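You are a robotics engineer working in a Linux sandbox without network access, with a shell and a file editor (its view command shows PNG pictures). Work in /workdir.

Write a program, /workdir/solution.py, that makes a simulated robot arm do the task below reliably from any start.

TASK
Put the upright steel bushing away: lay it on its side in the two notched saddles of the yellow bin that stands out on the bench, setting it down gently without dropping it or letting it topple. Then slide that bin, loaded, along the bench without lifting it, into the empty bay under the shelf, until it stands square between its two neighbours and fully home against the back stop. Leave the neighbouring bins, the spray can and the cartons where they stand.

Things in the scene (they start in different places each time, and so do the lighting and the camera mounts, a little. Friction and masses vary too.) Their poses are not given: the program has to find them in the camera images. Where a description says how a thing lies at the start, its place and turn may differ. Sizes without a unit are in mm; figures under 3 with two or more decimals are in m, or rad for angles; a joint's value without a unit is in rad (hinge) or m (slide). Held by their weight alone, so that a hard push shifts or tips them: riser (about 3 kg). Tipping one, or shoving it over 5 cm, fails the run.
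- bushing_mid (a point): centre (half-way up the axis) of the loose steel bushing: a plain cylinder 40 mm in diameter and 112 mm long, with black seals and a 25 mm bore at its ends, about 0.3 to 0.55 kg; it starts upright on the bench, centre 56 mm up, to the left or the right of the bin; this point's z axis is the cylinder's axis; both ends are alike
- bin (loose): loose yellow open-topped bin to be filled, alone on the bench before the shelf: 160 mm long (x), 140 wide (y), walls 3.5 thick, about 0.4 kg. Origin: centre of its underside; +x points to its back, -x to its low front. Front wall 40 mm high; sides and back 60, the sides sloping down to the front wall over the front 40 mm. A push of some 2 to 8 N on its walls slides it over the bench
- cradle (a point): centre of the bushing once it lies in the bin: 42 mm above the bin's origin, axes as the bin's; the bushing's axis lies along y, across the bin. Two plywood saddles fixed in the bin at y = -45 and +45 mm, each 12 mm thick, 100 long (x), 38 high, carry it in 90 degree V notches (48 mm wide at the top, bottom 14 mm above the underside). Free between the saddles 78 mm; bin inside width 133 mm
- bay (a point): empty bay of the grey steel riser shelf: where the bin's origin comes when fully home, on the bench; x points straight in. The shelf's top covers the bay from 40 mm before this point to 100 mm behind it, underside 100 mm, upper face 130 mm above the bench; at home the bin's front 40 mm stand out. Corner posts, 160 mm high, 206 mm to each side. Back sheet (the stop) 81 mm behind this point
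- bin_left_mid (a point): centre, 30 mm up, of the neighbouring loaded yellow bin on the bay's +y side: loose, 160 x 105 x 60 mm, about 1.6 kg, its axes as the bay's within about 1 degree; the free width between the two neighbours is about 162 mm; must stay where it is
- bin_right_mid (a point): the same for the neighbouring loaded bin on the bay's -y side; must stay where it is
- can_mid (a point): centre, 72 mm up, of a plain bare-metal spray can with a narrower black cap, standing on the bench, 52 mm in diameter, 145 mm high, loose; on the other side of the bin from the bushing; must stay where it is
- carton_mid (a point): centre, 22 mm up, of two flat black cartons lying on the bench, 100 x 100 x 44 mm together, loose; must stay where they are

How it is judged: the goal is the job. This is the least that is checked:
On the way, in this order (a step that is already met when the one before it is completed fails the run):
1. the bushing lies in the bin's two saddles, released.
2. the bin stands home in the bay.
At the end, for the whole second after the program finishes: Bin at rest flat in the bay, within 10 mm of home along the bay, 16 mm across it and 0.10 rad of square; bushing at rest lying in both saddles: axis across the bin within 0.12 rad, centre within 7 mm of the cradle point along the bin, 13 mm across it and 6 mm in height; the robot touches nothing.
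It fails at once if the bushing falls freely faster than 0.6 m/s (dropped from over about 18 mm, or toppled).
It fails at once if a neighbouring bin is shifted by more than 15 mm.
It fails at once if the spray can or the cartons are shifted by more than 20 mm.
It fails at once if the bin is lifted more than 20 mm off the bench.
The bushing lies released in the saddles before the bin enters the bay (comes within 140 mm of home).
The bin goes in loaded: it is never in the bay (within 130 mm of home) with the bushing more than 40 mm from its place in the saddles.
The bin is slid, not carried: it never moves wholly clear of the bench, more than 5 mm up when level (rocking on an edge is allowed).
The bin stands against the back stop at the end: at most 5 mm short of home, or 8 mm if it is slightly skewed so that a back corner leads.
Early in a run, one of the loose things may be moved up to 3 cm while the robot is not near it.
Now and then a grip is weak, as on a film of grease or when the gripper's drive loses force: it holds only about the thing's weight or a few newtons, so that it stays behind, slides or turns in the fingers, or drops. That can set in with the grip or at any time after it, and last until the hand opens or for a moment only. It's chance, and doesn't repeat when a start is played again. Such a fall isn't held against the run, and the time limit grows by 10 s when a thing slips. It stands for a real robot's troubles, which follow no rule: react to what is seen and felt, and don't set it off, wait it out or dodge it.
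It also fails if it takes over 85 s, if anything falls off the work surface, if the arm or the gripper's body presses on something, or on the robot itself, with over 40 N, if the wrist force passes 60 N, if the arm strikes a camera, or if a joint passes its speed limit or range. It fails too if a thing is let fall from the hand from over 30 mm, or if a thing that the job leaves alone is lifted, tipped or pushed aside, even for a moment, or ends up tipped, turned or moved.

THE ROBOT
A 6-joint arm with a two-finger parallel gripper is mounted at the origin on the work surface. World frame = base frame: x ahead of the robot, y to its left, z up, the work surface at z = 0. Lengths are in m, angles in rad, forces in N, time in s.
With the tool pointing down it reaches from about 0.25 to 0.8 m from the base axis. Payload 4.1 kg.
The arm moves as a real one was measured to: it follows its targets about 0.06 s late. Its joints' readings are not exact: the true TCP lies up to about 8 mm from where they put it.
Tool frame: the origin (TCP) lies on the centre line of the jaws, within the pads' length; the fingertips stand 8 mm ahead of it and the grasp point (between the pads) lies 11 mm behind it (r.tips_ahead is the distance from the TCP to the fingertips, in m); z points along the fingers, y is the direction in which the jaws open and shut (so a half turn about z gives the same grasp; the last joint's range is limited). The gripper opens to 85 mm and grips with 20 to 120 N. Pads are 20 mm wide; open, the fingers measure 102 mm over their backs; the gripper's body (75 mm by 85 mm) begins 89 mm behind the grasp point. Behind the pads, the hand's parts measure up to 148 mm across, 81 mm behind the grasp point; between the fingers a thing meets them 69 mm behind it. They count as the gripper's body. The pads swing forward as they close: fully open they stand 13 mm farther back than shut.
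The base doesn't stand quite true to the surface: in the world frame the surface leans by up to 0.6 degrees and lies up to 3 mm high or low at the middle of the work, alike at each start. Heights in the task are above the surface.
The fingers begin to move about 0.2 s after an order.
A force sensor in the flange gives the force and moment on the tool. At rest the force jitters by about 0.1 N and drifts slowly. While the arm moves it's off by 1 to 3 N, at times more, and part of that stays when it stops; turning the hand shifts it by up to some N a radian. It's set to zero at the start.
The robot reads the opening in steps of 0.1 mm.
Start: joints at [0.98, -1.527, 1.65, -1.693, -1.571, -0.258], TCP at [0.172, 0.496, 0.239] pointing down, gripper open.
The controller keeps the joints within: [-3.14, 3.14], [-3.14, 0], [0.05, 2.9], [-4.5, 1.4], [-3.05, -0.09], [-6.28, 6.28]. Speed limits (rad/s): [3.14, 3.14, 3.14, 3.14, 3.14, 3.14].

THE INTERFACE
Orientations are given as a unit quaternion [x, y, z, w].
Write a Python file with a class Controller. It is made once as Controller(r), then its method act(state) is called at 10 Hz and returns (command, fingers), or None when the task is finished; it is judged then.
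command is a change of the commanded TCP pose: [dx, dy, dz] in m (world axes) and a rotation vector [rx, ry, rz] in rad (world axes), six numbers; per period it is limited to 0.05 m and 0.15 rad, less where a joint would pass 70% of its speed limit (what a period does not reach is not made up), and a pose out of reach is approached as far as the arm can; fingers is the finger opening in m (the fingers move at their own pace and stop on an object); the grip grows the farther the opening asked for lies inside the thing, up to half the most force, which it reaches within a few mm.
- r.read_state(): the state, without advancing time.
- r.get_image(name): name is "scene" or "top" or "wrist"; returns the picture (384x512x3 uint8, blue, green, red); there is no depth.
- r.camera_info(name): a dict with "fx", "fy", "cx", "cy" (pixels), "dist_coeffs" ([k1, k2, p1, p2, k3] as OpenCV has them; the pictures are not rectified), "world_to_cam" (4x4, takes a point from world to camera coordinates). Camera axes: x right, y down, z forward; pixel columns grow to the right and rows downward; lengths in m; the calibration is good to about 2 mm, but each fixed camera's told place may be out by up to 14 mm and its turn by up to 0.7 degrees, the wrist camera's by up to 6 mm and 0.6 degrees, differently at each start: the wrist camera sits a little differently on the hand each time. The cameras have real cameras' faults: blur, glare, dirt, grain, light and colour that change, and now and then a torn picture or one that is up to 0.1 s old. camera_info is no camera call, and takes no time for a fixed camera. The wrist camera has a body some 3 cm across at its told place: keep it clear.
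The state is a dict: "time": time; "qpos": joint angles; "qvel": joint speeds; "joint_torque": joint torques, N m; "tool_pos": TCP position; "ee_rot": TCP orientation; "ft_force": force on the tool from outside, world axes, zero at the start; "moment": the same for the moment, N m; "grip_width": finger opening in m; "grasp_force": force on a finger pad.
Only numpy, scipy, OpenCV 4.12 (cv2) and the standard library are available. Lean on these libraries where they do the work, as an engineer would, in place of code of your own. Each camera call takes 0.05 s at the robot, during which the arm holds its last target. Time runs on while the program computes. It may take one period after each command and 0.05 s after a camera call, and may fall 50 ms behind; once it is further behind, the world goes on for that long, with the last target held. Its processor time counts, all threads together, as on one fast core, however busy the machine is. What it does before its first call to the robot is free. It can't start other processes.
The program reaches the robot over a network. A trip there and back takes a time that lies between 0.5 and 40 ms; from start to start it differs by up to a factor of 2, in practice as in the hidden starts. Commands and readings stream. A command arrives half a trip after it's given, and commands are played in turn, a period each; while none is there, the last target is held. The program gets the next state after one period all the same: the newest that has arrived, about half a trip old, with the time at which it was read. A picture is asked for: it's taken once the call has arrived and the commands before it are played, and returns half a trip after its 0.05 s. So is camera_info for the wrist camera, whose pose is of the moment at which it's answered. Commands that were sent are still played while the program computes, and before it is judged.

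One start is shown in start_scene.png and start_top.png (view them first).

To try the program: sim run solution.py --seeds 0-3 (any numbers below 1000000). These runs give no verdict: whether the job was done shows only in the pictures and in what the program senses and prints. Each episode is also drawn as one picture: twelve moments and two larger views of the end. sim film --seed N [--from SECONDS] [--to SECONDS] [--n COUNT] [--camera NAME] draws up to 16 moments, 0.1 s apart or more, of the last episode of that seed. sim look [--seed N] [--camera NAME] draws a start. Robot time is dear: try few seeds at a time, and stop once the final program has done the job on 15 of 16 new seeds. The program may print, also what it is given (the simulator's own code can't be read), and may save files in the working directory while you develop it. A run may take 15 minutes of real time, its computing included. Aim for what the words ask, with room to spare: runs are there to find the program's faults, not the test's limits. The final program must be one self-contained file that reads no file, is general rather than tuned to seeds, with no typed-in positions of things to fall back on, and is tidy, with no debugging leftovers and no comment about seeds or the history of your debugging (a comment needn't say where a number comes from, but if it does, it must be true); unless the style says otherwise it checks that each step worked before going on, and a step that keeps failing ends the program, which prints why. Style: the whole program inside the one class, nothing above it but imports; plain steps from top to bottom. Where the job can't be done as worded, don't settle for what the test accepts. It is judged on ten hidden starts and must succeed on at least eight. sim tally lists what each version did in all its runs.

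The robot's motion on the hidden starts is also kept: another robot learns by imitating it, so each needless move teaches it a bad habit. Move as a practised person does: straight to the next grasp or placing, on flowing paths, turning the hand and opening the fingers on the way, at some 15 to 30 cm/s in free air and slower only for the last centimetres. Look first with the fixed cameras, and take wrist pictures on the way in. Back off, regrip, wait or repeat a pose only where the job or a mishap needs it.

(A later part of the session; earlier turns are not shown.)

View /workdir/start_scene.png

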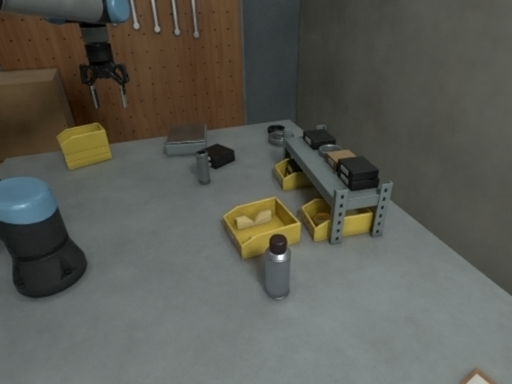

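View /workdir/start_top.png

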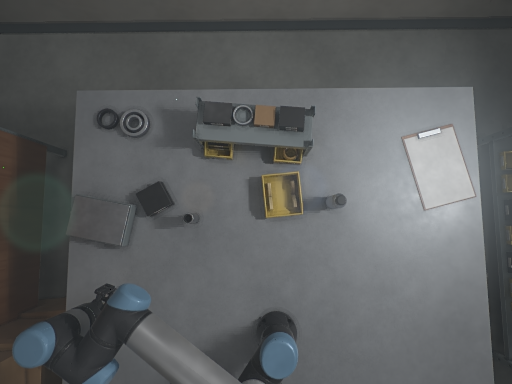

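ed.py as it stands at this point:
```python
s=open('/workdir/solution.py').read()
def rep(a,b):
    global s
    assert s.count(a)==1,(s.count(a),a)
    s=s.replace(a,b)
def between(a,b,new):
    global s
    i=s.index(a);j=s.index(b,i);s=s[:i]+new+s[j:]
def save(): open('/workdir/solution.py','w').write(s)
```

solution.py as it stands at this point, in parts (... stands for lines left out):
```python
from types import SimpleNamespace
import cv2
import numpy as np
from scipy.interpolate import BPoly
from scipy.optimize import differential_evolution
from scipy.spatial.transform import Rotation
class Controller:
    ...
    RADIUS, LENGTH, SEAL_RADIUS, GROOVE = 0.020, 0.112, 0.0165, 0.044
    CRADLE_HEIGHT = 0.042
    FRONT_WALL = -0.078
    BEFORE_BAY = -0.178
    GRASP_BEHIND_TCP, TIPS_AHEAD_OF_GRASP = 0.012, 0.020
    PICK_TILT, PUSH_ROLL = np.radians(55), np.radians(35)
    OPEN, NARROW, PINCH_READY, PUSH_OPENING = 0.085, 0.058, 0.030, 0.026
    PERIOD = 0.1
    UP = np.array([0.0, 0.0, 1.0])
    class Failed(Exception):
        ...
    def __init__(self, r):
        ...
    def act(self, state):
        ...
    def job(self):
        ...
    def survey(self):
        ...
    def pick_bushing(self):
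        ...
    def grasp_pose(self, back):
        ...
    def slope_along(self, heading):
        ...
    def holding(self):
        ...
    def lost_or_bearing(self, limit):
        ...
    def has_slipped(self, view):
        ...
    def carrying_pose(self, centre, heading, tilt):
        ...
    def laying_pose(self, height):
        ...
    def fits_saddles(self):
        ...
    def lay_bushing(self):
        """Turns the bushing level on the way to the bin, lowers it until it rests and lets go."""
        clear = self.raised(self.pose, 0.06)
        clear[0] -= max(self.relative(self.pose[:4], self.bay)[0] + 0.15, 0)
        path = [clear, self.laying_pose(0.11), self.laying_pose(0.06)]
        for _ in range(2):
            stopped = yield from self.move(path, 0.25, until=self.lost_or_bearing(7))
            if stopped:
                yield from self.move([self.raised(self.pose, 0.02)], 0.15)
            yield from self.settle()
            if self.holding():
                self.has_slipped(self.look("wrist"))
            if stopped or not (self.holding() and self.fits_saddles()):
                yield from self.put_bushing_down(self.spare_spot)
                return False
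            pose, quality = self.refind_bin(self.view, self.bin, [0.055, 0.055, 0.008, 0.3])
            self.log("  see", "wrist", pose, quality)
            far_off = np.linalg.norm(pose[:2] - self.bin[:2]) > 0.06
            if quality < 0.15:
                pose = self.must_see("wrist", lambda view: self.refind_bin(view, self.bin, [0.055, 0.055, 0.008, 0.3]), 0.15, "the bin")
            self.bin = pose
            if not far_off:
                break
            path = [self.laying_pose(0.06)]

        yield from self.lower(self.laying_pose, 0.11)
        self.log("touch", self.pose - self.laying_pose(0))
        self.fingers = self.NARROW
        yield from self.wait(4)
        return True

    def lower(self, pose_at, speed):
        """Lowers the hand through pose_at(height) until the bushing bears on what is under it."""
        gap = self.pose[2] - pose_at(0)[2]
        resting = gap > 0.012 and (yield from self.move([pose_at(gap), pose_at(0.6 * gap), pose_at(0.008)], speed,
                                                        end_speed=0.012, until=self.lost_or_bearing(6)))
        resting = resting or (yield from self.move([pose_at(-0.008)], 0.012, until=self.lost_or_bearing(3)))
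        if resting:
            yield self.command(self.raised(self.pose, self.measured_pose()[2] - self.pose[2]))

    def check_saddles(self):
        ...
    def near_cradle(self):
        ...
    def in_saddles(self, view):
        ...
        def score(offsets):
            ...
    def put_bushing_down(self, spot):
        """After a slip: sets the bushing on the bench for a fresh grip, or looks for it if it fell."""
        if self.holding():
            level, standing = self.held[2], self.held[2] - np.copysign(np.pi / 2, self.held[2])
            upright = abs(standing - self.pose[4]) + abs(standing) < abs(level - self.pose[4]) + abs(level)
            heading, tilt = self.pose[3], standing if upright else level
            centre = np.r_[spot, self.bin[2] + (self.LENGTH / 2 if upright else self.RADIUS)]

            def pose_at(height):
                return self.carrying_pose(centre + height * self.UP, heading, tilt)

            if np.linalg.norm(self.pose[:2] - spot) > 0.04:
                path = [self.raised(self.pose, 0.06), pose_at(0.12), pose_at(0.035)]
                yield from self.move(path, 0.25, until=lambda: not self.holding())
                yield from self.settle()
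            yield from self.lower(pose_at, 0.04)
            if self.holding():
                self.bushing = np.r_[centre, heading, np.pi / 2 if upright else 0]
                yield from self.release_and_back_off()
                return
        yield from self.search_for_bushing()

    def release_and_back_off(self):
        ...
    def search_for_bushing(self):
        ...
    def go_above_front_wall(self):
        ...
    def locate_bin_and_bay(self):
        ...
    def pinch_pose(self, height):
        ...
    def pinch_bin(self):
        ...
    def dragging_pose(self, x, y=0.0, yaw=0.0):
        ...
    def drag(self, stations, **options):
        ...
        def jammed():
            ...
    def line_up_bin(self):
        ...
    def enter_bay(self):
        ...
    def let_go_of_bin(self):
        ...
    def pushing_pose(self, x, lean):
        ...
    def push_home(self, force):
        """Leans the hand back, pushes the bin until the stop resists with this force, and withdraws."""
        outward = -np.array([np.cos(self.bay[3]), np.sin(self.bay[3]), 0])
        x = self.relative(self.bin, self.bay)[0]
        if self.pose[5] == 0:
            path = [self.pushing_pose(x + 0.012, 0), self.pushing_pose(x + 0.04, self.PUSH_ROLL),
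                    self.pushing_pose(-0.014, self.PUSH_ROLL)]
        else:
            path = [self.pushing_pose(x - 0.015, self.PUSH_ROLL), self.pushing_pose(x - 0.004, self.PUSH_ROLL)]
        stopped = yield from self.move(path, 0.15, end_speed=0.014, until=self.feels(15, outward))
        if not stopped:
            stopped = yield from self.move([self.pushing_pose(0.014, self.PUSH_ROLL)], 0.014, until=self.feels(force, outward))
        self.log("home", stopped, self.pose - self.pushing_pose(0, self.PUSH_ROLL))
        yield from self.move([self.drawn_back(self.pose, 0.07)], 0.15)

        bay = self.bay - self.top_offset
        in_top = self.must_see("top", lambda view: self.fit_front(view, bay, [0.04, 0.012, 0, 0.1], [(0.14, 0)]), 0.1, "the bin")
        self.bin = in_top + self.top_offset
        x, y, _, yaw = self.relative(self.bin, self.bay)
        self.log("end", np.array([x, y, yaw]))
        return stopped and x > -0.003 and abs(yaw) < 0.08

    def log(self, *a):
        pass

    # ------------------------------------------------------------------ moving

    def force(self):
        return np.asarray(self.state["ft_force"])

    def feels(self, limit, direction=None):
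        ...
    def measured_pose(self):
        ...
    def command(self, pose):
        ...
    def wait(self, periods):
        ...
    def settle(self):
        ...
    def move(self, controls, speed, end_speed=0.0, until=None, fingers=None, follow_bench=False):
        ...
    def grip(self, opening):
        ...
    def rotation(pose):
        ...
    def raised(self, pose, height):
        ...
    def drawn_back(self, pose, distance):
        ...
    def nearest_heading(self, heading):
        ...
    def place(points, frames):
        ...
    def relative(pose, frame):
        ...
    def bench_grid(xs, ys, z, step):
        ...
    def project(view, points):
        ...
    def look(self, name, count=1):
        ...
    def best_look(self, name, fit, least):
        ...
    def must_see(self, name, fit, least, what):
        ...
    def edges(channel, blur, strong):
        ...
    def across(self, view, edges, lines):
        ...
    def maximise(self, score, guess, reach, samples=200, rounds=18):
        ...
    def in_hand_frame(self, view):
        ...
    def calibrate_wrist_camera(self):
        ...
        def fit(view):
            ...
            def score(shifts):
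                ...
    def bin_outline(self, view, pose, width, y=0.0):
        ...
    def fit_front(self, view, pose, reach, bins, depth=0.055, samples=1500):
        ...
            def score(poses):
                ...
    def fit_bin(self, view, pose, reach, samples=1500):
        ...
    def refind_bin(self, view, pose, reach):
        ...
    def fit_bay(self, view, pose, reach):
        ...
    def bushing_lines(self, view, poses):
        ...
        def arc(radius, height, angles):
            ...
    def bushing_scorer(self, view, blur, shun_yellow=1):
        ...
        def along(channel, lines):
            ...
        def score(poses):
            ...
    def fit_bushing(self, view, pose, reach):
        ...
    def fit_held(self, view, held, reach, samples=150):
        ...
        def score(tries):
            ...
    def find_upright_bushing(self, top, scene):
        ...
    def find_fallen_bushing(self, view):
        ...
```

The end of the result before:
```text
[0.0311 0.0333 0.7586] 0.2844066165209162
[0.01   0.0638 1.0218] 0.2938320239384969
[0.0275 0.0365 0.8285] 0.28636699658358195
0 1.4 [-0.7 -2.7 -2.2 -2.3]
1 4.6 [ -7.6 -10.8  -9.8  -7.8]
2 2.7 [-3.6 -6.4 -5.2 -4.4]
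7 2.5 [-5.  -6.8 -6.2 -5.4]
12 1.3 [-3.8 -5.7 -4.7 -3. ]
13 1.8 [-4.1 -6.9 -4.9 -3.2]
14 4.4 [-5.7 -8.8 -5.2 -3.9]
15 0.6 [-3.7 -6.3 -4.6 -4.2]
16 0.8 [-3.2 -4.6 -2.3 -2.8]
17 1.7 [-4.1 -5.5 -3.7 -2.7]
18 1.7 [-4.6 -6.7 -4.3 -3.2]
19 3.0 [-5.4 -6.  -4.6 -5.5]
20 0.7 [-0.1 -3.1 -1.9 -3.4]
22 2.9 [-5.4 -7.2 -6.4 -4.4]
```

```bash
cd /workdir; python3 - <<'E'
from ed import *
rep("lost_or_bearing(7)","lost_or_bearing(9)")
rep("def lower(self, pose_at, speed):","def lower(self, pose_at, speed, overrun):")
rep("pose_at(-0.008)","pose_at(-overrun)")
rep("self.lower(self.laying_pose, 0.11)","self.lower(self.laying_pose, 0.11, 0.010)")
rep("self.lower(pose_at, 0.04)","self.lower(pose_at, 0.04, 0.02)")
save()
E
cp solution.py sol_dbg.py; sed -i '/self\.log(/d' solution.py; python3 - <<'E'
from ed import *
rep('''    def log(self, *a):
        pass

''','');save()
E
sed -n 1,400p solution.py
```

```text
from types import SimpleNamespace

import cv2
import numpy as np
from scipy.interpolate import BPoly
from scipy.optimize import differential_evolution
from scipy.spatial.transform import Rotation


class Controller:
    """Lays the bushing in the bin's saddles, then slides the bin home under the shelf.

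    The steps are generators that yield one command per period. Things are found by fitting their
    outlines to the edges in a picture; the fit's quality says how well they matched.

    Hand pose: [x, y, z, heading, tilt, roll] of the point between the pads. At zero tilt and roll
        the fingers point down and the wrist camera is on the heading's side. Tilt swings the
        fingers towards the heading, roll swings them along the line of the jaws.
    Bin and bay pose: [x, y, z, yaw].
    Bushing pose: [x, y, z, heading of its axis, slope of its axis].
    Held bushing: [x, z of its centre in the hand's frame, the hand's tilt that makes it level].
    """

    RADIUS, LENGTH, SEAL_RADIUS, GROOVE = 0.020, 0.112, 0.0165, 0.044
    CRADLE_HEIGHT = 0.042
    FRONT_WALL = -0.078
    BEFORE_BAY = -0.178
    GRASP_BEHIND_TCP, TIPS_AHEAD_OF_GRASP = 0.012, 0.020
    PICK_TILT, PUSH_ROLL = np.radians(55), np.radians(35)
    OPEN, NARROW, PINCH_READY, PUSH_OPENING = 0.085, 0.058, 0.030, 0.026
    PERIOD = 0.1
    UP = np.array([0.0, 0.0, 1.0])

    class Failed(Exception):
        """A step that keeps failing; the message says why."""

    def __init__(self, r):
        cv2.setNumThreads(1)
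        self.r = r
        self.random = np.random.default_rng(0)
        self.fingers = self.OPEN
        self.speed = 0.0
        self.steps = self.job()

    def act(self, state):
        self.state = state
        try:
            return next(self.steps, None)
        except self.Failed as reason:
            print("Stopped:", reason)
            return None

    # ------------------------------------------------------------------ the job

    def job(self):
        self.survey()

        for _ in range(5):
            laid = self.near_cradle() or ((yield from self.pick_bushing()) and (yield from self.lay_bushing()))
            if laid and (yield from self.check_saddles()):
                break
        else:
            raise self.Failed("the bushing could not be laid in the saddles")

        for _ in range(4):
            if (yield from self.pinch_bin()) and (yield from self.line_up_bin()) and (yield from self.enter_bay()):
                break
            yield from self.let_go_of_bin()
        else:
            raise self.Failed("the bin could not be steered into the bay")

        for force in (5, 7, 9):
            if (yield from self.push_home(force)):
                break
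        else:
            raise self.Failed("the bin does not go home")
        print("Done: the bushing lies in the saddles and the bin is home.")

    def survey(self):
        """Calibrates the wrist camera and finds the bin, the bay and the bushing with the fixed cameras."""
        self.pose = self.measured_pose()
        self.calibrate_wrist_camera()
        for _ in range(3):
            top, scene = self.look("top", 2), self.look("scene", 2)
            grid = self.bench_grid((0.3, 0.9), (-0.35, 0.35), 0.04, 0.004)
            yellow = cv2.blur(cv2.remap(top.yellow, self.project(top, grid), None, cv2.INTER_LINEAR), (38, 34))
            x, y, _ = grid.reshape(-1, 3)[yellow.argmax()]
            self.bin, bin_quality = self.fit_bin(top, [x, y, 0, 0], [0.03, 0.03, 0, 0.5])
            self.bay, bay_quality = self.fit_bay(top, [x + 0.22, y, 0, 0], [0.08, 0.26, 0, 0.2])
            self.top_offset = np.zeros(4)
            scene.eye += (self.bin - self.fit_bin(scene, self.bin, [0.04, 0.06, 0, 0.05])[0])[:3]
            (self.bushing, bushing_quality), (self.second_choice, _) = self.find_upright_bushing(top, scene)
            self.spare_spot = self.bin[:2] + [-0.03, 0.17 * np.sign(self.bushing[1] - self.bin[1])]
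            if min(bin_quality, bay_quality) > 0.2 and bushing_quality > 0.3:
                return
        raise self.Failed("the fixed cameras do not show the bin, the bay and the bushing clearly")

    # ------------------------------------------------------------------ the bushing

    def pick_bushing(self):
        """Grips the bushing about its middle and lifts it clear."""
        upright = abs(self.bushing[4]) > 1.2
        self.fingers = self.OPEN if upright else self.NARROW
        before = self.grasp_pose(0.10)
        above = self.grasp_pose(0.15)
        above[2] = max(self.pose[2], before[2])
        yield from self.move([above, before], 0.3)
        yield from self.settle()
        if upright:
            reach = [0.055, 0.055, 0.008, 0, 0]
        else:
            reach = [0.03, 0.03, 0.003, 0.3, 0] if self.bushing[4] == 0 else [0.02, 0.02, 0.02, 0.2, 0.25]
        pose, quality = self.best_look("wrist", lambda view: self.fit_bushing(view, self.bushing, reach), 0.3)
        if quality < 0.3:
            if self.second_choice is None:
                yield from self.search_for_bushing()
            else:
                yield from self.move([self.raised(self.drawn_back(self.pose, 0.03), 0.13)], 0.25)
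                self.bushing, self.second_choice = self.second_choice, self.bushing
            return False
        self.bushing, self.second_choice = pose, None
        if upright:
            self.bin[2] = pose[2] - self.LENGTH / 2

        if upright:
            blocked = yield from self.move([self.grasp_pose(back) for back in (0.07, 0.04, 0)], 0.15, until=self.feels(12))
        else:
            yield from self.move([self.grasp_pose(0.07), self.grasp_pose(0.04)], 0.15, end_speed=0.018)
            blocked = yield from self.move([self.grasp_pose(0)], 0.018, until=self.feels(4))
        if blocked:
            yield self.command(self.drawn_back(self.pose, 0.004))
            blocked = upright or np.linalg.norm(self.pose[:3] - self.grasp_pose(0)[:3]) > 0.011
        if not blocked:
            yield from self.grip(0.028)
        if blocked or not self.holding():
            yield from self.release_and_back_off()
            yield from self.search_for_bushing()
            return False

        x, _, z = self.rotation(self.pose).inv().apply(self.bushing[:3] - self.pose[:3])
        held = [x, z, self.pose[4] - (np.pi / 2 if upright else self.slope_along(self.pose[3]))]
        self.held, self.held_quality = self.fit_held(self.look("wrist"), held, [0.008, 0.008, 0])
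        yield from self.move([self.raised(self.pose, 0.028)], 0.12, end_speed=0.12)
        if self.holding() and not self.has_slipped(self.look("wrist")):
            return True
        on_bench = upright or self.bushing[4] == 0
        yield from self.put_bushing_down(self.bushing[:2] if on_bench else self.spare_spot)
        return False

    def grasp_pose(self, back):
        """The hand's pose for gripping the bushing, drawn back along the fingers.

        An upright bushing is taken with the hand tilted away from the bin, so that a quarter
        turn lays it level with the hand leaning over the place where it stood. Near the shelf the
        hand comes in more from the front, and it grips high enough to clear the cartons.
        """
        x, y, z, heading, slope = self.bushing
        if abs(slope) > 1.2:
            widest = np.interp(self.relative(self.bushing[:4], self.bay)[0], [-0.17, -0.11], [1.5, 0.9])
            heading = np.clip(np.arctan2(y, x) + 0.8 * np.sign(y - self.bin[1]), -widest, widest)
            pose = np.array([x, y, z + 0.005, heading, self.PICK_TILT, 0])
        else:
            heading = self.nearest_heading(heading)
            pose = np.array([x, y, z, heading, np.clip(self.slope_along(heading), -0.6, 0.6), 0])
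            back += 0.007
        return self.drawn_back(pose, back)

    def slope_along(self, heading):
        return self.bushing[4] * np.sign(np.cos(heading - self.bushing[3]))

    def holding(self):
        return 0.033 < self.state["grip_width"] < 0.045

    def lost_or_bearing(self, limit):
        """A test of whether the bushing has left the fingers or bears on something with over limit newtons."""
        bears = self.feels(limit, self.UP)
        return lambda: bears() or not self.holding()

    def has_slipped(self, view):
        """Whether the bushing has moved in the fingers; if so, its new place in them is measured."""
        held, quality = self.fit_held(view, self.held, [0.008, 0.008, 0])
        if np.linalg.norm(held[:2] - self.held[:2]) < 0.004 and quality > 0.55 * self.held_quality:
            return False
        moved, moved_quality = self.fit_held(view, [0, 0, self.held[2]], [0.055, 0.06, np.pi / 2], samples=15000)
        if moved_quality < quality + 0.05:
            moved = held
        moved[2] = (moved[2] + np.pi / 2) % np.pi - np.pi / 2
        slipped = np.linalg.norm((moved - self.held) * [1, 1, 0.05]) > 0.007
        self.held = moved
        return slipped

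    def carrying_pose(self, centre, heading, tilt):
        """The hand's pose that brings the held bushing's centre to this point."""
        pose = np.r_[centre, heading, tilt, 0]
        pose[:3] -= self.rotation(pose).apply([self.held[0], 0, self.held[1]])
        return pose

    def laying_pose(self, height):
        centre = self.bin[:3] + (self.CRADLE_HEIGHT + height) * self.UP
        return self.carrying_pose(centre, self.nearest_heading(self.bin[3] + np.pi / 2), self.held[2])

    def fits_saddles(self):
        """Whether the bushing is held so that the fingers pass between the saddles and the hand clears the wall."""
        x, z, tilt = self.held
        off_middle, towards_tips = x * np.cos(tilt) + z * np.sin(tilt), z * np.cos(tilt) - x * np.sin(tilt)
        return abs(off_middle) < 0.018 and towards_tips > -0.012 and -0.95 < tilt < 0.6

    def lay_bushing(self):
        """Turns the bushing level on the way to the bin, lowers it until it rests and lets go."""
        clear = self.raised(self.pose, 0.06)
        clear[0] -= max(self.relative(self.pose[:4], self.bay)[0] + 0.15, 0)
        path = [clear, self.laying_pose(0.11), self.laying_pose(0.06)]
        for _ in range(2):
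            stopped = yield from self.move(path, 0.25, until=self.lost_or_bearing(9))
            if stopped:
                yield from self.move([self.raised(self.pose, 0.02)], 0.15)
            yield from self.settle()
            if self.holding():
                self.has_slipped(self.look("wrist"))
            if stopped or not (self.holding() and self.fits_saddles()):
                yield from self.put_bushing_down(self.spare_spot)
                return False
            pose, quality = self.refind_bin(self.view, self.bin, [0.055, 0.055, 0.008, 0.3])
            far_off = np.linalg.norm(pose[:2] - self.bin[:2]) > 0.06
            if quality < 0.15:
                pose = self.must_see("wrist", lambda view: self.refind_bin(view, self.bin, [0.055, 0.055, 0.008, 0.3]), 0.15, "the bin")
            self.bin = pose
            if not far_off:
                break
            path = [self.laying_pose(0.06)]

        yield from self.lower(self.laying_pose, 0.11, 0.010)
        self.fingers = self.NARROW
        yield from self.wait(4)
        return True

    def lower(self, pose_at, speed, overrun):
        """Lowers the hand through pose_at(height) until the bushing bears on what is under it."""
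        gap = self.pose[2] - pose_at(0)[2]
        resting = gap > 0.012 and (yield from self.move([pose_at(gap), pose_at(0.6 * gap), pose_at(0.008)], speed,
                                                        end_speed=0.012, until=self.lost_or_bearing(6)))
        resting = resting or (yield from self.move([pose_at(-overrun)], 0.012, until=self.lost_or_bearing(3)))
        if resting:
            yield self.command(self.raised(self.pose, self.measured_pose()[2] - self.pose[2]))

    def check_saddles(self):
        """Looks at the laid bushing from above the bin's front wall, where the hand has to go next."""
        yield from self.go_above_front_wall()
        if self.in_saddles(self.view) or self.in_saddles(self.look("wrist")):
            return True
        yield from self.search_for_bushing()
        if self.near_cradle():
            yield from self.go_above_front_wall()
            return True
        return False

    def near_cradle(self):
        x, y, z, heading = self.relative(self.bushing[:4], self.bin)
        return (abs(x) < 0.007 and abs(y) < 0.014 and abs(z - self.CRADLE_HEIGHT) < 0.012
                and abs(np.cos(heading)) < 0.1 and abs(self.bushing[4]) < 0.15)

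    def in_saddles(self, view):
        """Whether the picture shows the bushing in the notches, where it can only be off along its axis."""
        match = self.bushing_scorer(view, 1.2)

        def score(offsets):
            centres = self.place(offsets[:, :3], self.bin)[0] + self.CRADLE_HEIGHT * self.UP
            return match(np.c_[centres, self.bin[3] + np.pi / 2 + offsets[:, 3], offsets[:, 4]])

        offset, quality = self.maximise(score, np.zeros(5), [0.003, 0.012, 0.003, 0.03, 0.03], 300, rounds=8)
        return quality > 0.25

    def put_bushing_down(self, spot):
        """After a slip: sets the bushing on the bench for a fresh grip, or looks for it if it fell."""
        if self.holding():
            level, standing = self.held[2], self.held[2] - np.copysign(np.pi / 2, self.held[2])
            upright = abs(standing - self.pose[4]) + abs(standing) < abs(level - self.pose[4]) + abs(level)
            heading, tilt = self.pose[3], standing if upright else level
            centre = np.r_[spot, self.bin[2] + (self.LENGTH / 2 if upright else self.RADIUS)]

            def pose_at(height):
                return self.carrying_pose(centre + height * self.UP, heading, tilt)

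            if np.linalg.norm(self.pose[:2] - spot) > 0.04:
                path = [self.raised(self.pose, 0.06), pose_at(0.12), pose_at(0.035)]
                yield from self.move(path, 0.25, until=lambda: not self.holding())
                yield from self.settle()
            yield from self.lower(pose_at, 0.04, 0.02)
            if self.holding():
                self.bushing = np.r_[centre, heading, np.pi / 2 if upright else 0]
                yield from self.release_and_back_off()
                return
        yield from self.search_for_bushing()

    def release_and_back_off(self):
        self.fingers = self.NARROW
        yield from self.wait(4)
        yield from self.move([self.drawn_back(self.pose, 0.09)], 0.2)

    def search_for_bushing(self):
        """Rises for an overview and finds the bushing however it lies, on the bench or in the bin."""
        outside = 2 * self.spare_spot - self.bin[:2]
        for x, y in (self.pose[:2], self.bin[:2], outside, self.spare_spot - [0.12, 0]):
            over = [np.clip(x, 0.35, self.bay[0] - 0.16), y, 0.22, self.nearest_heading(np.pi / 2), 0, 0]
            clear = self.raised(self.pose, max(0.18 - self.pose[2], 0))
            yield from self.move([clear, over], 0.25, fingers=(0.4, self.OPEN))
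            yield from self.settle()
            view = self.look("wrist", 2)
            bin_pose, quality = self.refind_bin(view, self.bin, [0.06, 0.06, 0, 0.4])
            if quality > 0.25:
                self.bin = bin_pose
            self.bushing, quality = self.find_fallen_bushing(view)
            if quality > 0.35:
                return
        raise self.Failed("the bushing is lost from sight")

    # ------------------------------------------------------------------ the bin

    def go_above_front_wall(self):
        """Brings the hand upright over the bin's front wall, ready to pinch it, and locates the bin."""
        clear = self.raised(self.pose, max(0.13 - self.pose[2], 0))
        yield from self.move([clear, self.pinch_pose(0.085), self.pinch_pose(0.06)], 0.22, fingers=(0.4, self.PINCH_READY))
        yield from self.settle()
        self.locate_bin_and_bay()

    def locate_bin_and_bay(self):
        """Finds the bin with the top and the wrist camera; their difference corrects the bay's place too."""
        guess = (self.bin - self.top_offset) * [1, 1, 0, 1]
        bin_in_top = self.must_see("top", lambda view: self.refind_bin(view, guess, [0.035, 0.035, 0, 0.15]), 0.12, "the bin")
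        bay_in_top = self.bay - self.top_offset
        guess = bin_in_top + self.top_offset
        guess[2] = self.bin[2]
        self.bin, quality = self.best_look("wrist", lambda view: self.fit_bin(view, guess, [0.035, 0.035, 0, 0.08]), 0.08)
        if quality < 0.08:
            self.bin = guess
        self.top_offset = (self.bin - bin_in_top) * [1, 1, 1, 0]
        self.bay = bay_in_top + self.top_offset

    def pinch_pose(self, height):
        point = self.place([[self.FRONT_WALL, 0, 0.038 + height]], self.bin)[0, 0]
        return np.r_[point, self.nearest_heading(self.bin[3] + np.pi / 2), 0, 0]

    def pinch_bin(self):
        """Grips the middle of the bin's low front wall."""
        self.free_force = self.force()
        if (yield from self.move([self.pinch_pose(0.03), self.pinch_pose(0)], 0.1, until=self.feels(10))):
            return False
        yield from self.grip(0.0)
        return 0.0004 < self.state["grip_width"] < 0.008

    def dragging_pose(self, x, y=0.0, yaw=0.0):
        """The hand's pose that brings the pinched bin to this pose in the bay's frame."""
        target = np.r_[self.place([[x, y, 0]], self.bay)[0, 0], self.bay[3] + yaw]
        grip = self.relative(self.pose[:4], self.bin)
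        return np.r_[self.place([grip[:3]], target)[0, 0, :2], self.pose[2], target[3] + grip[3], 0, 0]

    def drag(self, stations, **options):
        """Slides the pinched bin along the bench; False if it met something."""
        def jammed():
            return np.linalg.norm((self.force() - self.free_force)[:2]) > 18

        grip = self.relative(self.bin, self.pose[:4])
        path = [self.dragging_pose(*station) for station in stations]
        stopped = yield from self.move(path, 0.12, until=jammed, follow_bench=True, **options)
        self.bin = np.r_[self.place([grip[:3]], self.pose[:4])[0, 0], self.pose[3] + grip[3]]
        return not stopped

    def line_up_bin(self):
        """Slides the bin square in front of the bay, keeping its back clear of the neighbours."""
        x, y, _, yaw = self.relative(self.bin, self.bay)
        clear = min(x, self.BEFORE_BAY - 0.07 * abs(yaw))
        if not (yield from self.drag([(clear, y, yaw / 2), (clear,), (self.BEFORE_BAY,)])):
            return False
        yield from self.settle()
        expected = self.bin
        self.locate_bin_and_bay()
        slip = self.relative(self.bin, expected)
        _, y, _, yaw = self.relative(self.bin, self.bay)
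        return abs(slip[1]) < 0.008 and abs(slip[3]) < 0.06 and abs(y) < 0.012 and abs(yaw) < 0.07

    def enter_bay(self):
        """Slides the bin half way in and loosens the pinch: upright, the hand would not clear the shelf."""
        stations = [(self.BEFORE_BAY + 0.004,), (self.BEFORE_BAY + 0.012,), (-0.10,)]
        return (yield from self.drag(stations, end_speed=0.07, fingers=(0.85, self.PUSH_OPENING)))

    def let_go_of_bin(self):
        self.fingers = self.PINCH_READY
        yield from self.wait(4)
        yield from self.go_above_front_wall()

    def pushing_pose(self, x, lean):
        """The hand's pose with the outer fingertip on the front wall of a bin at x in the bay's frame."""
        heading = self.nearest_heading(self.bay[3] + np.pi / 2)
        side = np.sign(np.sin(heading - self.bay[3]))
        pose = np.r_[self.place([[x - 0.08, 0, 0.018]], self.bay)[0, 0], heading, 0, -side * lean]
        pose[:3] -= self.rotation(pose).apply([0, -side * self.PUSH_OPENING / 2, self.TIPS_AHEAD_OF_GRASP])
        return pose

    def push_home(self, force):
        """Leans the hand back, pushes the bin until the stop resists with this force, and withdraws."""
```

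```bash
cd /workdir; python3 - <<'E'
from ed import *
between("        for _ in range(5):\n            laid","    def survey",'''        for _ in range(5):
            laid = self.near_cradle() or ((yield from self.approach_bushing()) and (yield from self.grip_bushing())
                                          and (yield from self.lift_bushing()) and (yield from self.lay_bushing()))
            if laid and (yield from self.check_saddles()):
                break
            print("The bushing is not in the saddles yet; trying again.")
        else:
            raise self.Failed("the bushing could not be laid in the saddles")

        for _ in range(4):
            if (yield from self.pinch_bin()) and (yield from self.line_up_bin()) and (yield from self.enter_bay()):
                break
            print("The bin did not follow the hand; taking a new grip.")
            yield from self.let_go_of_bin()
        else:
            raise self.Failed("the bin could not be steered into the bay")

        for force in (5, 7, 9):
            if (yield from self.push_home(force)):
                break
            print("The bin is not home yet; pushing again.")
        else:
            raise self.Failed("the bin does not go home")

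        x, y, _, yaw = self.relative(self.bin, self.bay)
        print(f"Done. The bin is seen {1000 * x:+.0f} mm along, {1000 * y:+.0f} mm across and {yaw:+.2f} rad from home.")

''')
between("    def pick_bushing","    def grasp_pose",'''    def upright(self):
        return self.bushing[4] > 1.55

    def on_bench(self):
        return self.upright() or self.bushing[4] == 0

    def approach_bushing(self):
        """Brings the open hand to 10 cm from the bushing and measures its place with the wrist camera."""
        self.fingers = self.OPEN if self.upright() else self.NARROW
        above, before = self.grasp_pose(0.15), self.grasp_pose(0.10)
        above[2] = max(self.pose[2], before[2])
        yield from self.move([above, before], 0.3)
        yield from self.settle()

        if self.upright():
            reach = [0.055, 0.055, 0.008, 0, 0]
        else:
            reach = [0.03, 0.03, 0.003, 0.3, 0] if self.on_bench() else [0.02, 0.02, 0.02, 0.2, 0.25]
        pose, quality = self.best_look("wrist", lambda view: self.fit_bushing(view, self.bushing, reach), 0.3)
        if quality >= 0.3:
            self.bushing, self.second_choice = pose, None
            if self.upright():
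                self.bin[2] = pose[2] - self.LENGTH / 2
            return True

        if self.second_choice is None:
            yield from self.search_for_bushing()
        else:
            # From afar the spray can may pass for the bushing, which then is on the other side.
            yield from self.move([self.raised(self.drawn_back(self.pose, 0.03), 0.13)], 0.25)
            self.bushing, self.second_choice = self.second_choice, self.bushing
        return False

    def grip_bushing(self):
        """Moves in and grips the bushing about its middle. A fallen one is felt for, as a rim may be in the way."""
        if self.upright():
            blocked = yield from self.move([self.grasp_pose(back) for back in (0.07, 0.04, 0)], 0.15, until=self.feels(12))
        else:
            yield from self.move([self.grasp_pose(0.07), self.grasp_pose(0.04)], 0.15, end_speed=0.018)
            blocked = yield from self.move([self.grasp_pose(0)], 0.018, until=self.feels(4))
        if blocked:
            yield self.command(self.drawn_back(self.pose, 0.004))
        if np.linalg.norm(self.pose[:3] - self.grasp_pose(0)[:3]) < 0.011:
            yield from self.grip(0.028)
        if self.holding():
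            return True
        yield from self.release_and_back_off()
        yield from self.search_for_bushing()
        return False

    def lift_bushing(self):
        """Lifts the bushing straight off its place and checks in passing that it comes along."""
        x, _, z = self.rotation(self.pose).inv().apply(self.bushing[:3] - self.pose[:3])
        held = [x, z, self.pose[4] - self.slope_along(self.pose[3])]
        self.held, self.held_quality = self.fit_held(self.look("wrist"), held, [0.008, 0.008, 0])
        yield from self.move([self.raised(self.pose, 0.028)], 0.12, end_speed=0.12)
        if self.holding() and not self.has_slipped(self.look("wrist")):
            return True
        yield from self.put_bushing_down(self.bushing[:2] if self.on_bench() else self.spare_spot)
        return False

''')
rep("        if abs(slope) > 1.2:\n","        if self.upright():\n")
rep("x, y, z, heading, slope = self.bushing","x, y, z, heading, _ = self.bushing")
rep("        return self.bushing[4] * np.sign(np.cos(heading - self.bushing[3]))","        return np.pi / 2 if self.upright() else self.bushing[4] * np.sign(np.cos(heading - self.bushing[3]))")
between("        for _ in range(2):\n            stopped","    def lower",'''        for _ in range(3):
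            stopped = yield from self.move(path, 0.25, until=self.lost_or_bearing(9))
            if stopped:
                yield from self.move([self.raised(self.pose, 0.02)], 0.15)
            yield from self.settle()
            if stopped and not self.holding():
                break

            expected = self.bin
            self.bin = self.must_see("wrist", lambda view: self.refind_bin(view, expected, [0.055, 0.055, 0.008, 0.3]), 0.15)
            self.has_slipped(self.view)
            if stopped or not (self.holding() and self.fits_saddles()):
                break

            if np.linalg.norm(self.bin[:2] - expected[:2]) < 0.06:
                yield from self.lower(self.laying_pose, 0.11, 0.010)
                if self.pose[2] - self.laying_pose(0)[2] < 0.008 or not self.holding():
                    self.fingers = self.NARROW
                    yield from self.wait(4)
                    return True
            path = [self.laying_pose(0.06)]
        yield from self.put_bushing_down(self.spare_spot)
        return False

''')
# a slipped bushing may hide or have shoved the bin: judge the grip before insisting on seeing the bin
rep('''            if stopped and not self.holding():
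                break

            expected = self.bin
            self.bin = self.must_see("wrist", lambda view: self.refind_bin(view, expected, [0.055, 0.055, 0.008, 0.3]), 0.15)
            self.has_slipped(self.view)
            if stopped or not (self.holding() and self.fits_saddles()):
                break

''','''            if not self.holding():
                break
            expected = self.bin
            pose, quality = self.best_look("wrist", lambda view: self.refind_bin(view, expected, [0.055, 0.055, 0.008, 0.3]), 0.15)
            self.has_slipped(self.view)
            if stopped or not self.fits_saddles():
                break
            if quality < 0.15:
                raise self.Failed("the wrist camera does not show the bin")
            self.bin = pose

''')
rep('''        offset, quality = self.maximise(score, np.zeros(5), [0.003, 0.012, 0.003, 0.03, 0.03], 300, rounds=8)
        return quality > 0.25''','''        return self.maximise(score, np.zeros(5), [0.003, 0.012, 0.003, 0.03, 0.03], 300, rounds=8)[1] > 0.32''')
rep("if self.pose[5] == 0:","if abs(self.pose[5]) < 0.1:")
rep("            path = [self.pushing_pose(x - 0.015, self.PUSH_ROLL), self.pushing_pose(x - 0.004, self.PUSH_ROLL)]\n","            path = [self.drawn_back(self.pushing_pose(x - 0.006, self.PUSH_ROLL), back) for back in (0.04, 0)]\n")
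save()
E
sed -n '/def push_home/,$p' solution.py
```

```text
    def push_home(self, force):
        """Leans the hand back, pushes the bin until the stop resists with this force, and withdraws."""
        outward = -np.array([np.cos(self.bay[3]), np.sin(self.bay[3]), 0])
        x = self.relative(self.bin, self.bay)[0]
        if abs(self.pose[5]) < 0.1:
            path = [self.pushing_pose(x + 0.012, 0), self.pushing_pose(x + 0.04, self.PUSH_ROLL),
                    self.pushing_pose(-0.014, self.PUSH_ROLL)]
        else:
            path = [self.drawn_back(self.pushing_pose(x - 0.006, self.PUSH_ROLL), back) for back in (0.04, 0)]
        stopped = yield from self.move(path, 0.15, end_speed=0.014, until=self.feels(15, outward))
        if not stopped:
            stopped = yield from self.move([self.pushing_pose(0.014, self.PUSH_ROLL)], 0.014, until=self.feels(force, outward))
        yield from self.move([self.drawn_back(self.pose, 0.07)], 0.15)

        bay = self.bay - self.top_offset
        in_top = self.must_see("top", lambda view: self.fit_front(view, bay, [0.04, 0.012, 0, 0.1], [(0.14, 0)]), 0.1, "the bin")
        self.bin = in_top + self.top_offset
        x, y, _, yaw = self.relative(self.bin, self.bay)
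        return stopped and x > -0.003 and abs(yaw) < 0.08

    # ------------------------------------------------------------------ moving

    def force(self):
        return np.asarray(self.state["ft_force"])

    def feels(self, limit, direction=None):
        """A test of whether the force on the hand has changed from now by more than limit, in this direction or any."""
        before = self.force()
        if direction is None:
            return lambda: np.linalg.norm(self.force() - before) > limit
        return lambda: (self.force() - before) @ direction > limit

    def measured_pose(self):
        turn = Rotation.from_quat(self.state["ee_rot"])
        heading, pitch, roll = (turn * Rotation.from_rotvec([np.pi, 0, 0])).as_euler("ZYX")
        return np.r_[self.state["tool_pos"] - turn.apply(self.UP) * self.GRASP_BEHIND_TCP, heading, -pitch, roll]

    def command(self, pose):
        """The command that takes the commanded hand pose to the given one."""
        old, new = self.rotation(self.pose), self.rotation(pose)
        shift = pose[:3] - self.pose[:3] + (new.apply(self.UP) - old.apply(self.UP)) * self.GRASP_BEHIND_TCP
        self.pose = pose
        self.speed = 0.0
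        return np.r_[shift, (new * old.inv()).as_rotvec()], self.fingers

    def wait(self, periods):
        for _ in range(periods):
            yield self.command(self.pose)

    def settle(self):
        """Lets the arm come to rest for a picture, and takes note if it fell short of its commands."""
        yield from self.wait(2)
        short = (self.measured_pose() - self.pose + np.pi) % (2 * np.pi) - np.pi
        if np.linalg.norm(short[:3]) > 0.004 or np.linalg.norm(short[3:]) > 0.015:
            yield from self.wait(2)
            self.pose = self.pose + (self.measured_pose() - self.pose + np.pi) % (2 * np.pi) - np.pi

    def move(self, controls, speed, end_speed=0.0, until=None, fingers=None, follow_bench=False):
        """Follows the Bezier curve with these control poses; True if until() cut it short.

        fingers is (share of the time, opening to order then). With follow_bench the height
        gives way so that the hand bears only lightly on the bench.
        """
        curve = BPoly(np.array([self.pose, *controls])[:, None], [0, 1])
        u = np.linspace(0, 1, 200)
        steps = np.diff(curve(u), axis=0)
        lengths = np.maximum(np.linalg.norm(steps[:, :3], axis=1), 0.26 * np.linalg.norm(steps[:, 3:], axis=1)) + 1e-9
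        s = np.r_[0, np.cumsum(lengths)]
        speeds = np.minimum(speed, np.sqrt(np.minimum(self.speed ** 2 + 1.2 * s, end_speed ** 2 + 0.8 * (s[-1] - s))))
        t = np.r_[0, np.cumsum(2 * lengths / (speeds[1:] + speeds[:-1]))]
        lift = 0.0
        for share in np.linspace(0, 1, max(1, round(t[-1] / self.PERIOD)) + 1)[1:]:
            if until and until():
                return True
            if fingers and share >= fingers[0]:
                self.fingers = fingers[1]
            if follow_bench:
                lift += np.clip(4e-5 * (self.force()[2] - self.free_force[2] - 1.5), -0.0001, 0.0005)
            yield self.command(self.raised(curve(np.interp(share * t[-1], t, u)), lift))
        self.speed = end_speed
        return False

    def grip(self, opening):
        """Closes the fingers and waits until they have stopped."""
        self.fingers = opening
        yield from self.wait(4)
        for _ in range(12):
            width = self.state["grip_width"]
            yield from self.wait(1)
            if self.state["grasp_force"] > 30 or abs(self.state["grip_width"] - width) < 0.0005:
                break

    # ------------------------------------------------------------------ geometry

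    @staticmethod
    def rotation(pose):
        return Rotation.from_euler("ZYX", [pose[3], -pose[4], np.pi + pose[5]])

    def raised(self, pose, height):
        return pose + np.r_[height * self.UP, 0, 0, 0]

    def drawn_back(self, pose, distance):
        return pose - np.r_[distance * self.rotation(pose).apply(self.UP), 0, 0, 0]

    def nearest_heading(self, heading):
        """The heading or its opposite, whichever the hand reaches with less turning."""
        return heading + np.pi * np.round((self.pose[3] - heading) / np.pi)

    @staticmethod
    def place(points, frames):
        """World positions of points given in a frame [x, y, z, yaw], for each of the frames."""
        frames = np.atleast_2d(frames)
        cos, sin = np.cos(frames[:, 3:4]), np.sin(frames[:, 3:4])
        x, y, z = np.transpose(points)
        return frames[:, None, :3] + np.stack([cos * x - sin * y, sin * x + cos * y, z + 0 * cos], axis=-1)

    @staticmethod
    def relative(pose, frame):
        return np.r_[Rotation.from_euler("z", -frame[3]).apply(pose[:3] - frame[:3]), pose[3] - frame[3]]

    @staticmethod
    def bench_grid(xs, ys, z, step):
        return np.stack(np.meshgrid(np.arange(*xs, step), np.arange(*ys, step), [z], indexing="ij"), axis=-1)[:, :, 0]

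    @staticmethod
    def project(view, points):
        rays = (points - view.eye) @ (view.turn @ view.K.T)
        return (rays[..., :2] / np.maximum(rays[..., 2:], 1e-3)).astype(np.float32)

    # ------------------------------------------------------------------ pictures

    def look(self, name, count=1):
        """An undistorted picture (the mean of count), as log brightness and yellowness, with its camera's pose."""
        picture = np.mean([self.r.get_image(name) for _ in range(count)], axis=0, dtype=np.float32)
        info = self.r.camera_info(name)
        K = np.array([[info["fx"], 0, info["cx"]], [0, info["fy"], info["cy"]], [0, 0, 1]])
        picture = cv2.undistort(picture, K, np.asarray(info["dist_coeffs"]))
        pose = np.linalg.inv(info["world_to_cam"])
        self.view = SimpleNamespace(K=K, turn=pose[:3, :3], eye=pose[:3, 3],
                                    grey=40 * np.log(picture @ np.float32([1, 1, 1]) / 3 + 20),
                                    yellow=picture @ np.float32([-1, 0.5, 0.5]))
        if name == "wrist":
            self.view.eye += self.view.turn @ self.wrist_shift
        return self.view

    def best_look(self, name, fit, least):
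        """Fits a picture, and up to two more while the quality stays under least."""
        for _ in range(3):
            pose, quality = fit(self.look(name))
            if quality >= least:
                break
        return pose, quality

    def must_see(self, name, fit, least, what):
        pose, quality = self.best_look(name, fit, least)
        if quality < least:
            raise self.Failed(f"the {name} camera does not show {what} where it should be")
        return pose

    @staticmethod
    def edges(channel, blur, strong):
        """The channel's gradient, compressed so that a step of height `strong` counts one half."""
        smooth = cv2.GaussianBlur(channel, (0, 0), blur)
        gx, gy = (cv2.Sobel(smooth, cv2.CV_32F, *order, scale=0.31 * blur) for order in ((1, 0), (0, 1)))
        size = cv2.magnitude(gx, gy) + strong
        return cv2.merge([gx / size, gy / size])

    def across(self, view, edges, lines):
        """The signed gradient across each piece of each of the 3D polylines."""
        pixels = self.project(view, lines)
        step = np.diff(pixels, axis=1)
        gradient = cv2.remap(edges, pixels[:, :-1] + step / 2, None, cv2.INTER_LINEAR)
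        cross = gradient[..., 1] * step[..., 0] - gradient[..., 0] * step[..., 1]
        return cross / (np.hypot(step[..., 0], step[..., 1]) + 1e-6)

    def maximise(self, score, guess, reach, samples=200, rounds=18):
        """The best parameters within reach of the guess, and their score. score takes many at once."""
        guess, reach = np.asarray(guess, float), np.asarray(reach, float)
        tries = np.vstack([0 * guess, self.random.uniform(-reach, reach, (samples, len(guess)))])
        fit = differential_evolution(lambda steps: -score(guess + steps.T), np.c_[-reach, reach],
                                     init=tries[np.argsort(-score(guess + tries))[:50]], maxiter=rounds, tol=0,
                                     polish=False, vectorized=True, updating="deferred", rng=self.random)
        return guess + fit.x, -fit.fun

    def in_hand_frame(self, view):
        """The wrist view with its camera's pose given relative to the hand."""
        return SimpleNamespace(**{**vars(view), **self.mount})

    def calibrate_wrist_camera(self):
        """Corrects the wrist camera's told place by fitting the outlines of the open finger pads."""
        self.wrist_shift = np.zeros(3)
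        to_hand = self.rotation(self.pose).inv()
        pad = np.array([(-0.0097, 0.0435, -0.023), (-0.0097, 0.0435, 0.007), (0.0097, 0.0435, 0.007),
                        (0.0097, 0.050, 0.007), (0.0097, 0.050, -0.011)])
        lines = np.array([np.linspace(a, b, 7) * [1, side, 1] for side in (-1, 1) for a, b in zip(pad, pad[1:])])

        def fit(view):
            self.mount = {"turn": to_hand.as_matrix() @ view.turn, "eye": to_hand.apply(view.eye - self.pose[:3])}
            view, edges = self.in_hand_frame(view), self.edges(view.grey, 0.9, 4)

            def score(shifts):
                support = self.across(view, edges, (lines - shifts[:, None, None]).reshape(-1, 7, 3))
                return abs(support.mean(axis=1)).reshape(len(shifts), -1).mean(axis=1)

            return self.maximise(score, np.zeros(3), [0.011, 0.009, 0.008], samples=2000)

        shift, quality = self.best_look("wrist", fit, 0.35)
        if quality >= 0.35:
            self.mount["eye"] += shift
            self.wrist_shift = self.mount["turn"].T @ shift

    # ------------------------------------------------------------------ finding the bins

    def bin_outline(self, view, pose, width, y=0.0):
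        """The silhouette, in the pose's frame, of a bin standing y to the left of that pose."""
        profile = [(-0.08, 0), (0.08, 0), (0.08, 0.06), (-0.04, 0.06), (-0.08, 0.04)]
        corners = np.array([(x, y + side * width / 2, z) for x, z in profile for side in (-1, 1)])
        hull = corners[cv2.convexHull(self.project(view, self.place(corners, pose)[0]), returnPoints=False)[:, 0]]
        runs = [np.linspace(a, b, int(np.linalg.norm(b - a) / 0.008) + 1, endpoint=False)
                for a, b in zip(hull, np.roll(hull, -1, axis=0))]
        return np.vstack([*runs, hull[:1]])

    def fit_front(self, view, pose, reach, bins, depth=0.055, samples=1500):
        """Fits the yellow outlines of bins, each (width, y), as far as this depth from their fronts."""
        coarse = 0.008 * view.K[0, 0] / np.linalg.norm(pose[:3] - view.eye)
        for blur, count in ((coarse, samples), (1.0, 200)):
            edges = self.edges(view.yellow, blur, 40)
            outlines = [self.bin_outline(view, pose, *one) for one in bins]
            lines = [(line, np.maximum(line[1:, 0], line[:-1, 0]) < depth - 0.08) for line in outlines]

            def score(poses):
                return np.hstack([self.across(view, edges, self.place(line, poses))[:, seen]
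                                  for line, seen in lines]).mean(axis=1)

            pose, quality = self.maximise(score, pose, reach, count)
            reach = np.minimum(reach, [0.007, 0.007, 0.006, 0.05])
        return pose, quality

    def fit_bin(self, view, pose, reach, samples=1500):
        return self.fit_front(view, pose, reach, [(0.14, 0)], 0.2, samples)

    def refind_bin(self, view, pose, reach):
        """Fits the bin near where it should be, and farther afield if that matches poorly."""
        fits = [self.fit_bin(view, pose, reach)]
        if fits[0][1] < 0.27:
            fits.append(self.fit_bin(view, pose, [0.08, 0.15, 0, 0.7], samples=8000))
        return max(fits, key=lambda fit: fit[1])

    def fit_bay(self, view, pose, reach):
        """The bay lies midway between the neighbouring bins, whose fronts stand out from under the shelf."""
        return self.fit_front(view, pose, reach, [(0.105, -0.1345), (0.105, 0.1345)])

    # ------------------------------------------------------------------ finding the bushing

    def bushing_lines(self, view, poses):
        """The flanks, the far and near rims, the near end's seal and the two grooves, as the camera sees them."""
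        centres, heading, slope = poses[:, :3], poses[:, 3], poses[:, 4]
        axes = np.c_[np.cos(slope) * np.cos(heading), np.cos(slope) * np.sin(heading), np.sin(slope)]
        sight = view.eye - centres
        axes *= np.where(np.sum(axes * sight, axis=1, keepdims=True) < 0, -1, 1)
        side = np.cross(axes, sight)
        side /= np.linalg.norm(side, axis=1, keepdims=True)
        front = np.cross(side, axes)
        graze = np.arcsin(np.minimum(self.RADIUS / np.sum(sight * front, axis=1, keepdims=True), 1))

        def arc(radius, height, angles):
            return ((centres + height * axes)[:, None] + radius * np.cos(angles)[..., None] * side[:, None]
                    + radius * np.sin(angles)[..., None] * front[:, None])

        end, half = self.LENGTH / 2, np.linspace(0, np.pi, 9)
        run = np.linspace(-end, end, 13)[:, None] * axes[:, None]
        end_on = np.sum(axes * sight, axis=1) - end
        return SimpleNamespace(
            end_shows=np.clip(3 * end_on / np.linalg.norm(sight, axis=1), 0, 1),
            flanks=[arc(self.RADIUS, 0, graze) + run, arc(self.RADIUS, 0, np.pi - graze) - run],
            rims=[arc(self.RADIUS, 0.001 - end, half), arc(self.RADIUS, end - 0.001, half * np.where(end_on > 0, -1, 1)[:, None])],
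            seal=arc(self.SEAL_RADIUS, end, np.linspace(0, 2 * np.pi, 17)),
            grooves=[arc(self.RADIUS, height, 0.7 * half + 0.15 * np.pi) for height in (-self.GROOVE, self.GROOVE)],
            spine=(centres + self.RADIUS * front)[:, None] + 0.8 * run[:, ::2])

    def bushing_scorer(self, view, blur, shun_yellow=1):
        """A function that tells how well each of many bushing poses matches the picture."""
        edges = self.edges(view.grey, blur, 8)
        thin = cv2.morphologyEx(cv2.GaussianBlur(view.grey, (0, 0), 0.7), cv2.MORPH_BLACKHAT, np.ones((5, 5)))
        thin = blur * (cv2.GaussianBlur(thin, (0, 0), 0.8 * blur) - cv2.GaussianBlur(thin, (0, 0), 3 * blur))
        thin /= abs(thin) + 1.5
        yellow = shun_yellow * np.clip((view.yellow - np.median(view.yellow[::8, ::8]) - 20) / 30, 0, 1)

        def along(channel, lines):
            return cv2.remap(channel, self.project(view, lines), None, cv2.INTER_LINEAR).mean(axis=1)

        def score(poses):
            lines = self.bushing_lines(view, poses)
            left, right, far, near, seal = (self.across(view, edges, line).mean(axis=1)
                                            for line in (*lines.flanks, *lines.rims, lines.seal))
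            outline = abs(left) + abs(right) + (abs(far) + abs(near)) / 2
            grooves = sum(along(thin, line) for line in lines.grooves)
            return (outline - 2 * seal * lines.end_shows + 1.5 * grooves - along(yellow, lines.spine)) / (5 + lines.end_shows)

        return score

    def fit_bushing(self, view, pose, reach):
        for blur, samples in ((2.5, 2000), (1.0, 300)):
            pose, quality = self.maximise(self.bushing_scorer(view, blur), pose, reach, samples, rounds=12)
            reach = np.minimum(reach, [0.006, 0.006, 0.006, 0.08, 0.08])
        return pose, quality

    def fit_held(self, view, held, reach, samples=150):
        """Fits the bushing between the pads. Poses seen end-on are discounted, as any dark patch matches them."""
        view = self.in_hand_frame(view)
        match = self.bushing_scorer(view, 1.3, shun_yellow=0)

        def score(tries):
            x, z, tilt = tries.T
            side_on = abs(np.sin(tilt - np.arctan2(view.eye[2] - z, view.eye[0] - x)))
            return match(np.c_[x, 0 * x, z, 0 * x, tilt]) * np.minimum(2.5 * side_on, 1)

        return self.maximise(score, held, reach, samples, rounds=30 if reach[2] else 8)

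    def find_upright_bushing(self, top, scene):
        """The best match of the standing bushing's outline in both fixed pictures, on each side of the bin."""
        x, y = self.bin[:2]
        in_top, in_scene = self.bushing_scorer(top, 0.9), self.bushing_scorer(scene, 0.9)
        found = []
        for ys in ((y - 0.53, y - 0.12), (y + 0.12, y + 0.53)):
            grid = self.bench_grid((x - 0.23, x + 0.14), ys, self.LENGTH / 2, 0.004)
            poses = np.pad(grid.reshape(-1, 3), ((0, 0), (0, 2))) + [0, 0, 0, 0, np.pi / 2]
            top_map, scene_map = (score(poses).reshape(grid.shape[:2]) for score in (in_top, in_scene))
            both = top_map + cv2.dilate(scene_map, np.ones((7, 11)))
            peaks = np.flatnonzero(both == cv2.dilate(both, np.ones((9, 9))))
            fits = []
            for pose in poses[peaks[np.argsort(-both.flat[peaks])[:3]]]:
                pose, top_quality = self.maximise(in_top, pose, [0.004, 0.004, 0, 0, 0], 100, rounds=2)
                _, scene_quality = self.maximise(in_scene, pose, [0.014, 0.022, 0, 0, 0], 400, rounds=3)
                fits.append((pose, (top_quality + scene_quality) / 2))
            found.append(max(fits, key=lambda fit: fit[1]))
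        return sorted(found, key=lambda fit: -fit[1])

    def find_fallen_bushing(self, view):
        """Tries poses lying on the bench, standing on it and leaning in the bin against a wrist picture."""
        coarse, fine = self.bushing_scorer(view, 2.5), self.bushing_scorer(view, 1.0)
        x, y, bench = *view.eye[:2], self.bin[2]
        families = [([x, y, bench + self.RADIUS, 0, 0], [0.2, 0.2, 0, np.pi / 2, 0], 5),
                    ([x, y, bench + self.LENGTH / 2, 0, np.pi / 2], [0.2, 0.2, 0, 0, 0], 1),
                    ([*self.bin[:2], bench + 0.055, 0, 0], [0.1, 0.12, 0.03, np.pi / 2, 0.9], 5)]
        found = []
        for middle, reach, batches in families:
            tries = middle + self.random.uniform(-1, 1, (batches, 10000, 5)) * reach
            tries = np.vstack(tries)[np.argsort(-np.hstack([coarse(batch) for batch in tries]))[:500]]
            near = np.minimum(reach, [0.008, 0.008, 0.02, 0.12, 0.3])
            for _ in range(5):
                if len(tries):
                    found.append(self.maximise(fine, tries[0], near, 1000, rounds=12))
                    tries = tries[np.linalg.norm((tries - tries[0]) * [1, 1, 0.3, 0.06, 0.015], axis=1) > 0.012]
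        return max(found, key=lambda fit: fit[1])
```

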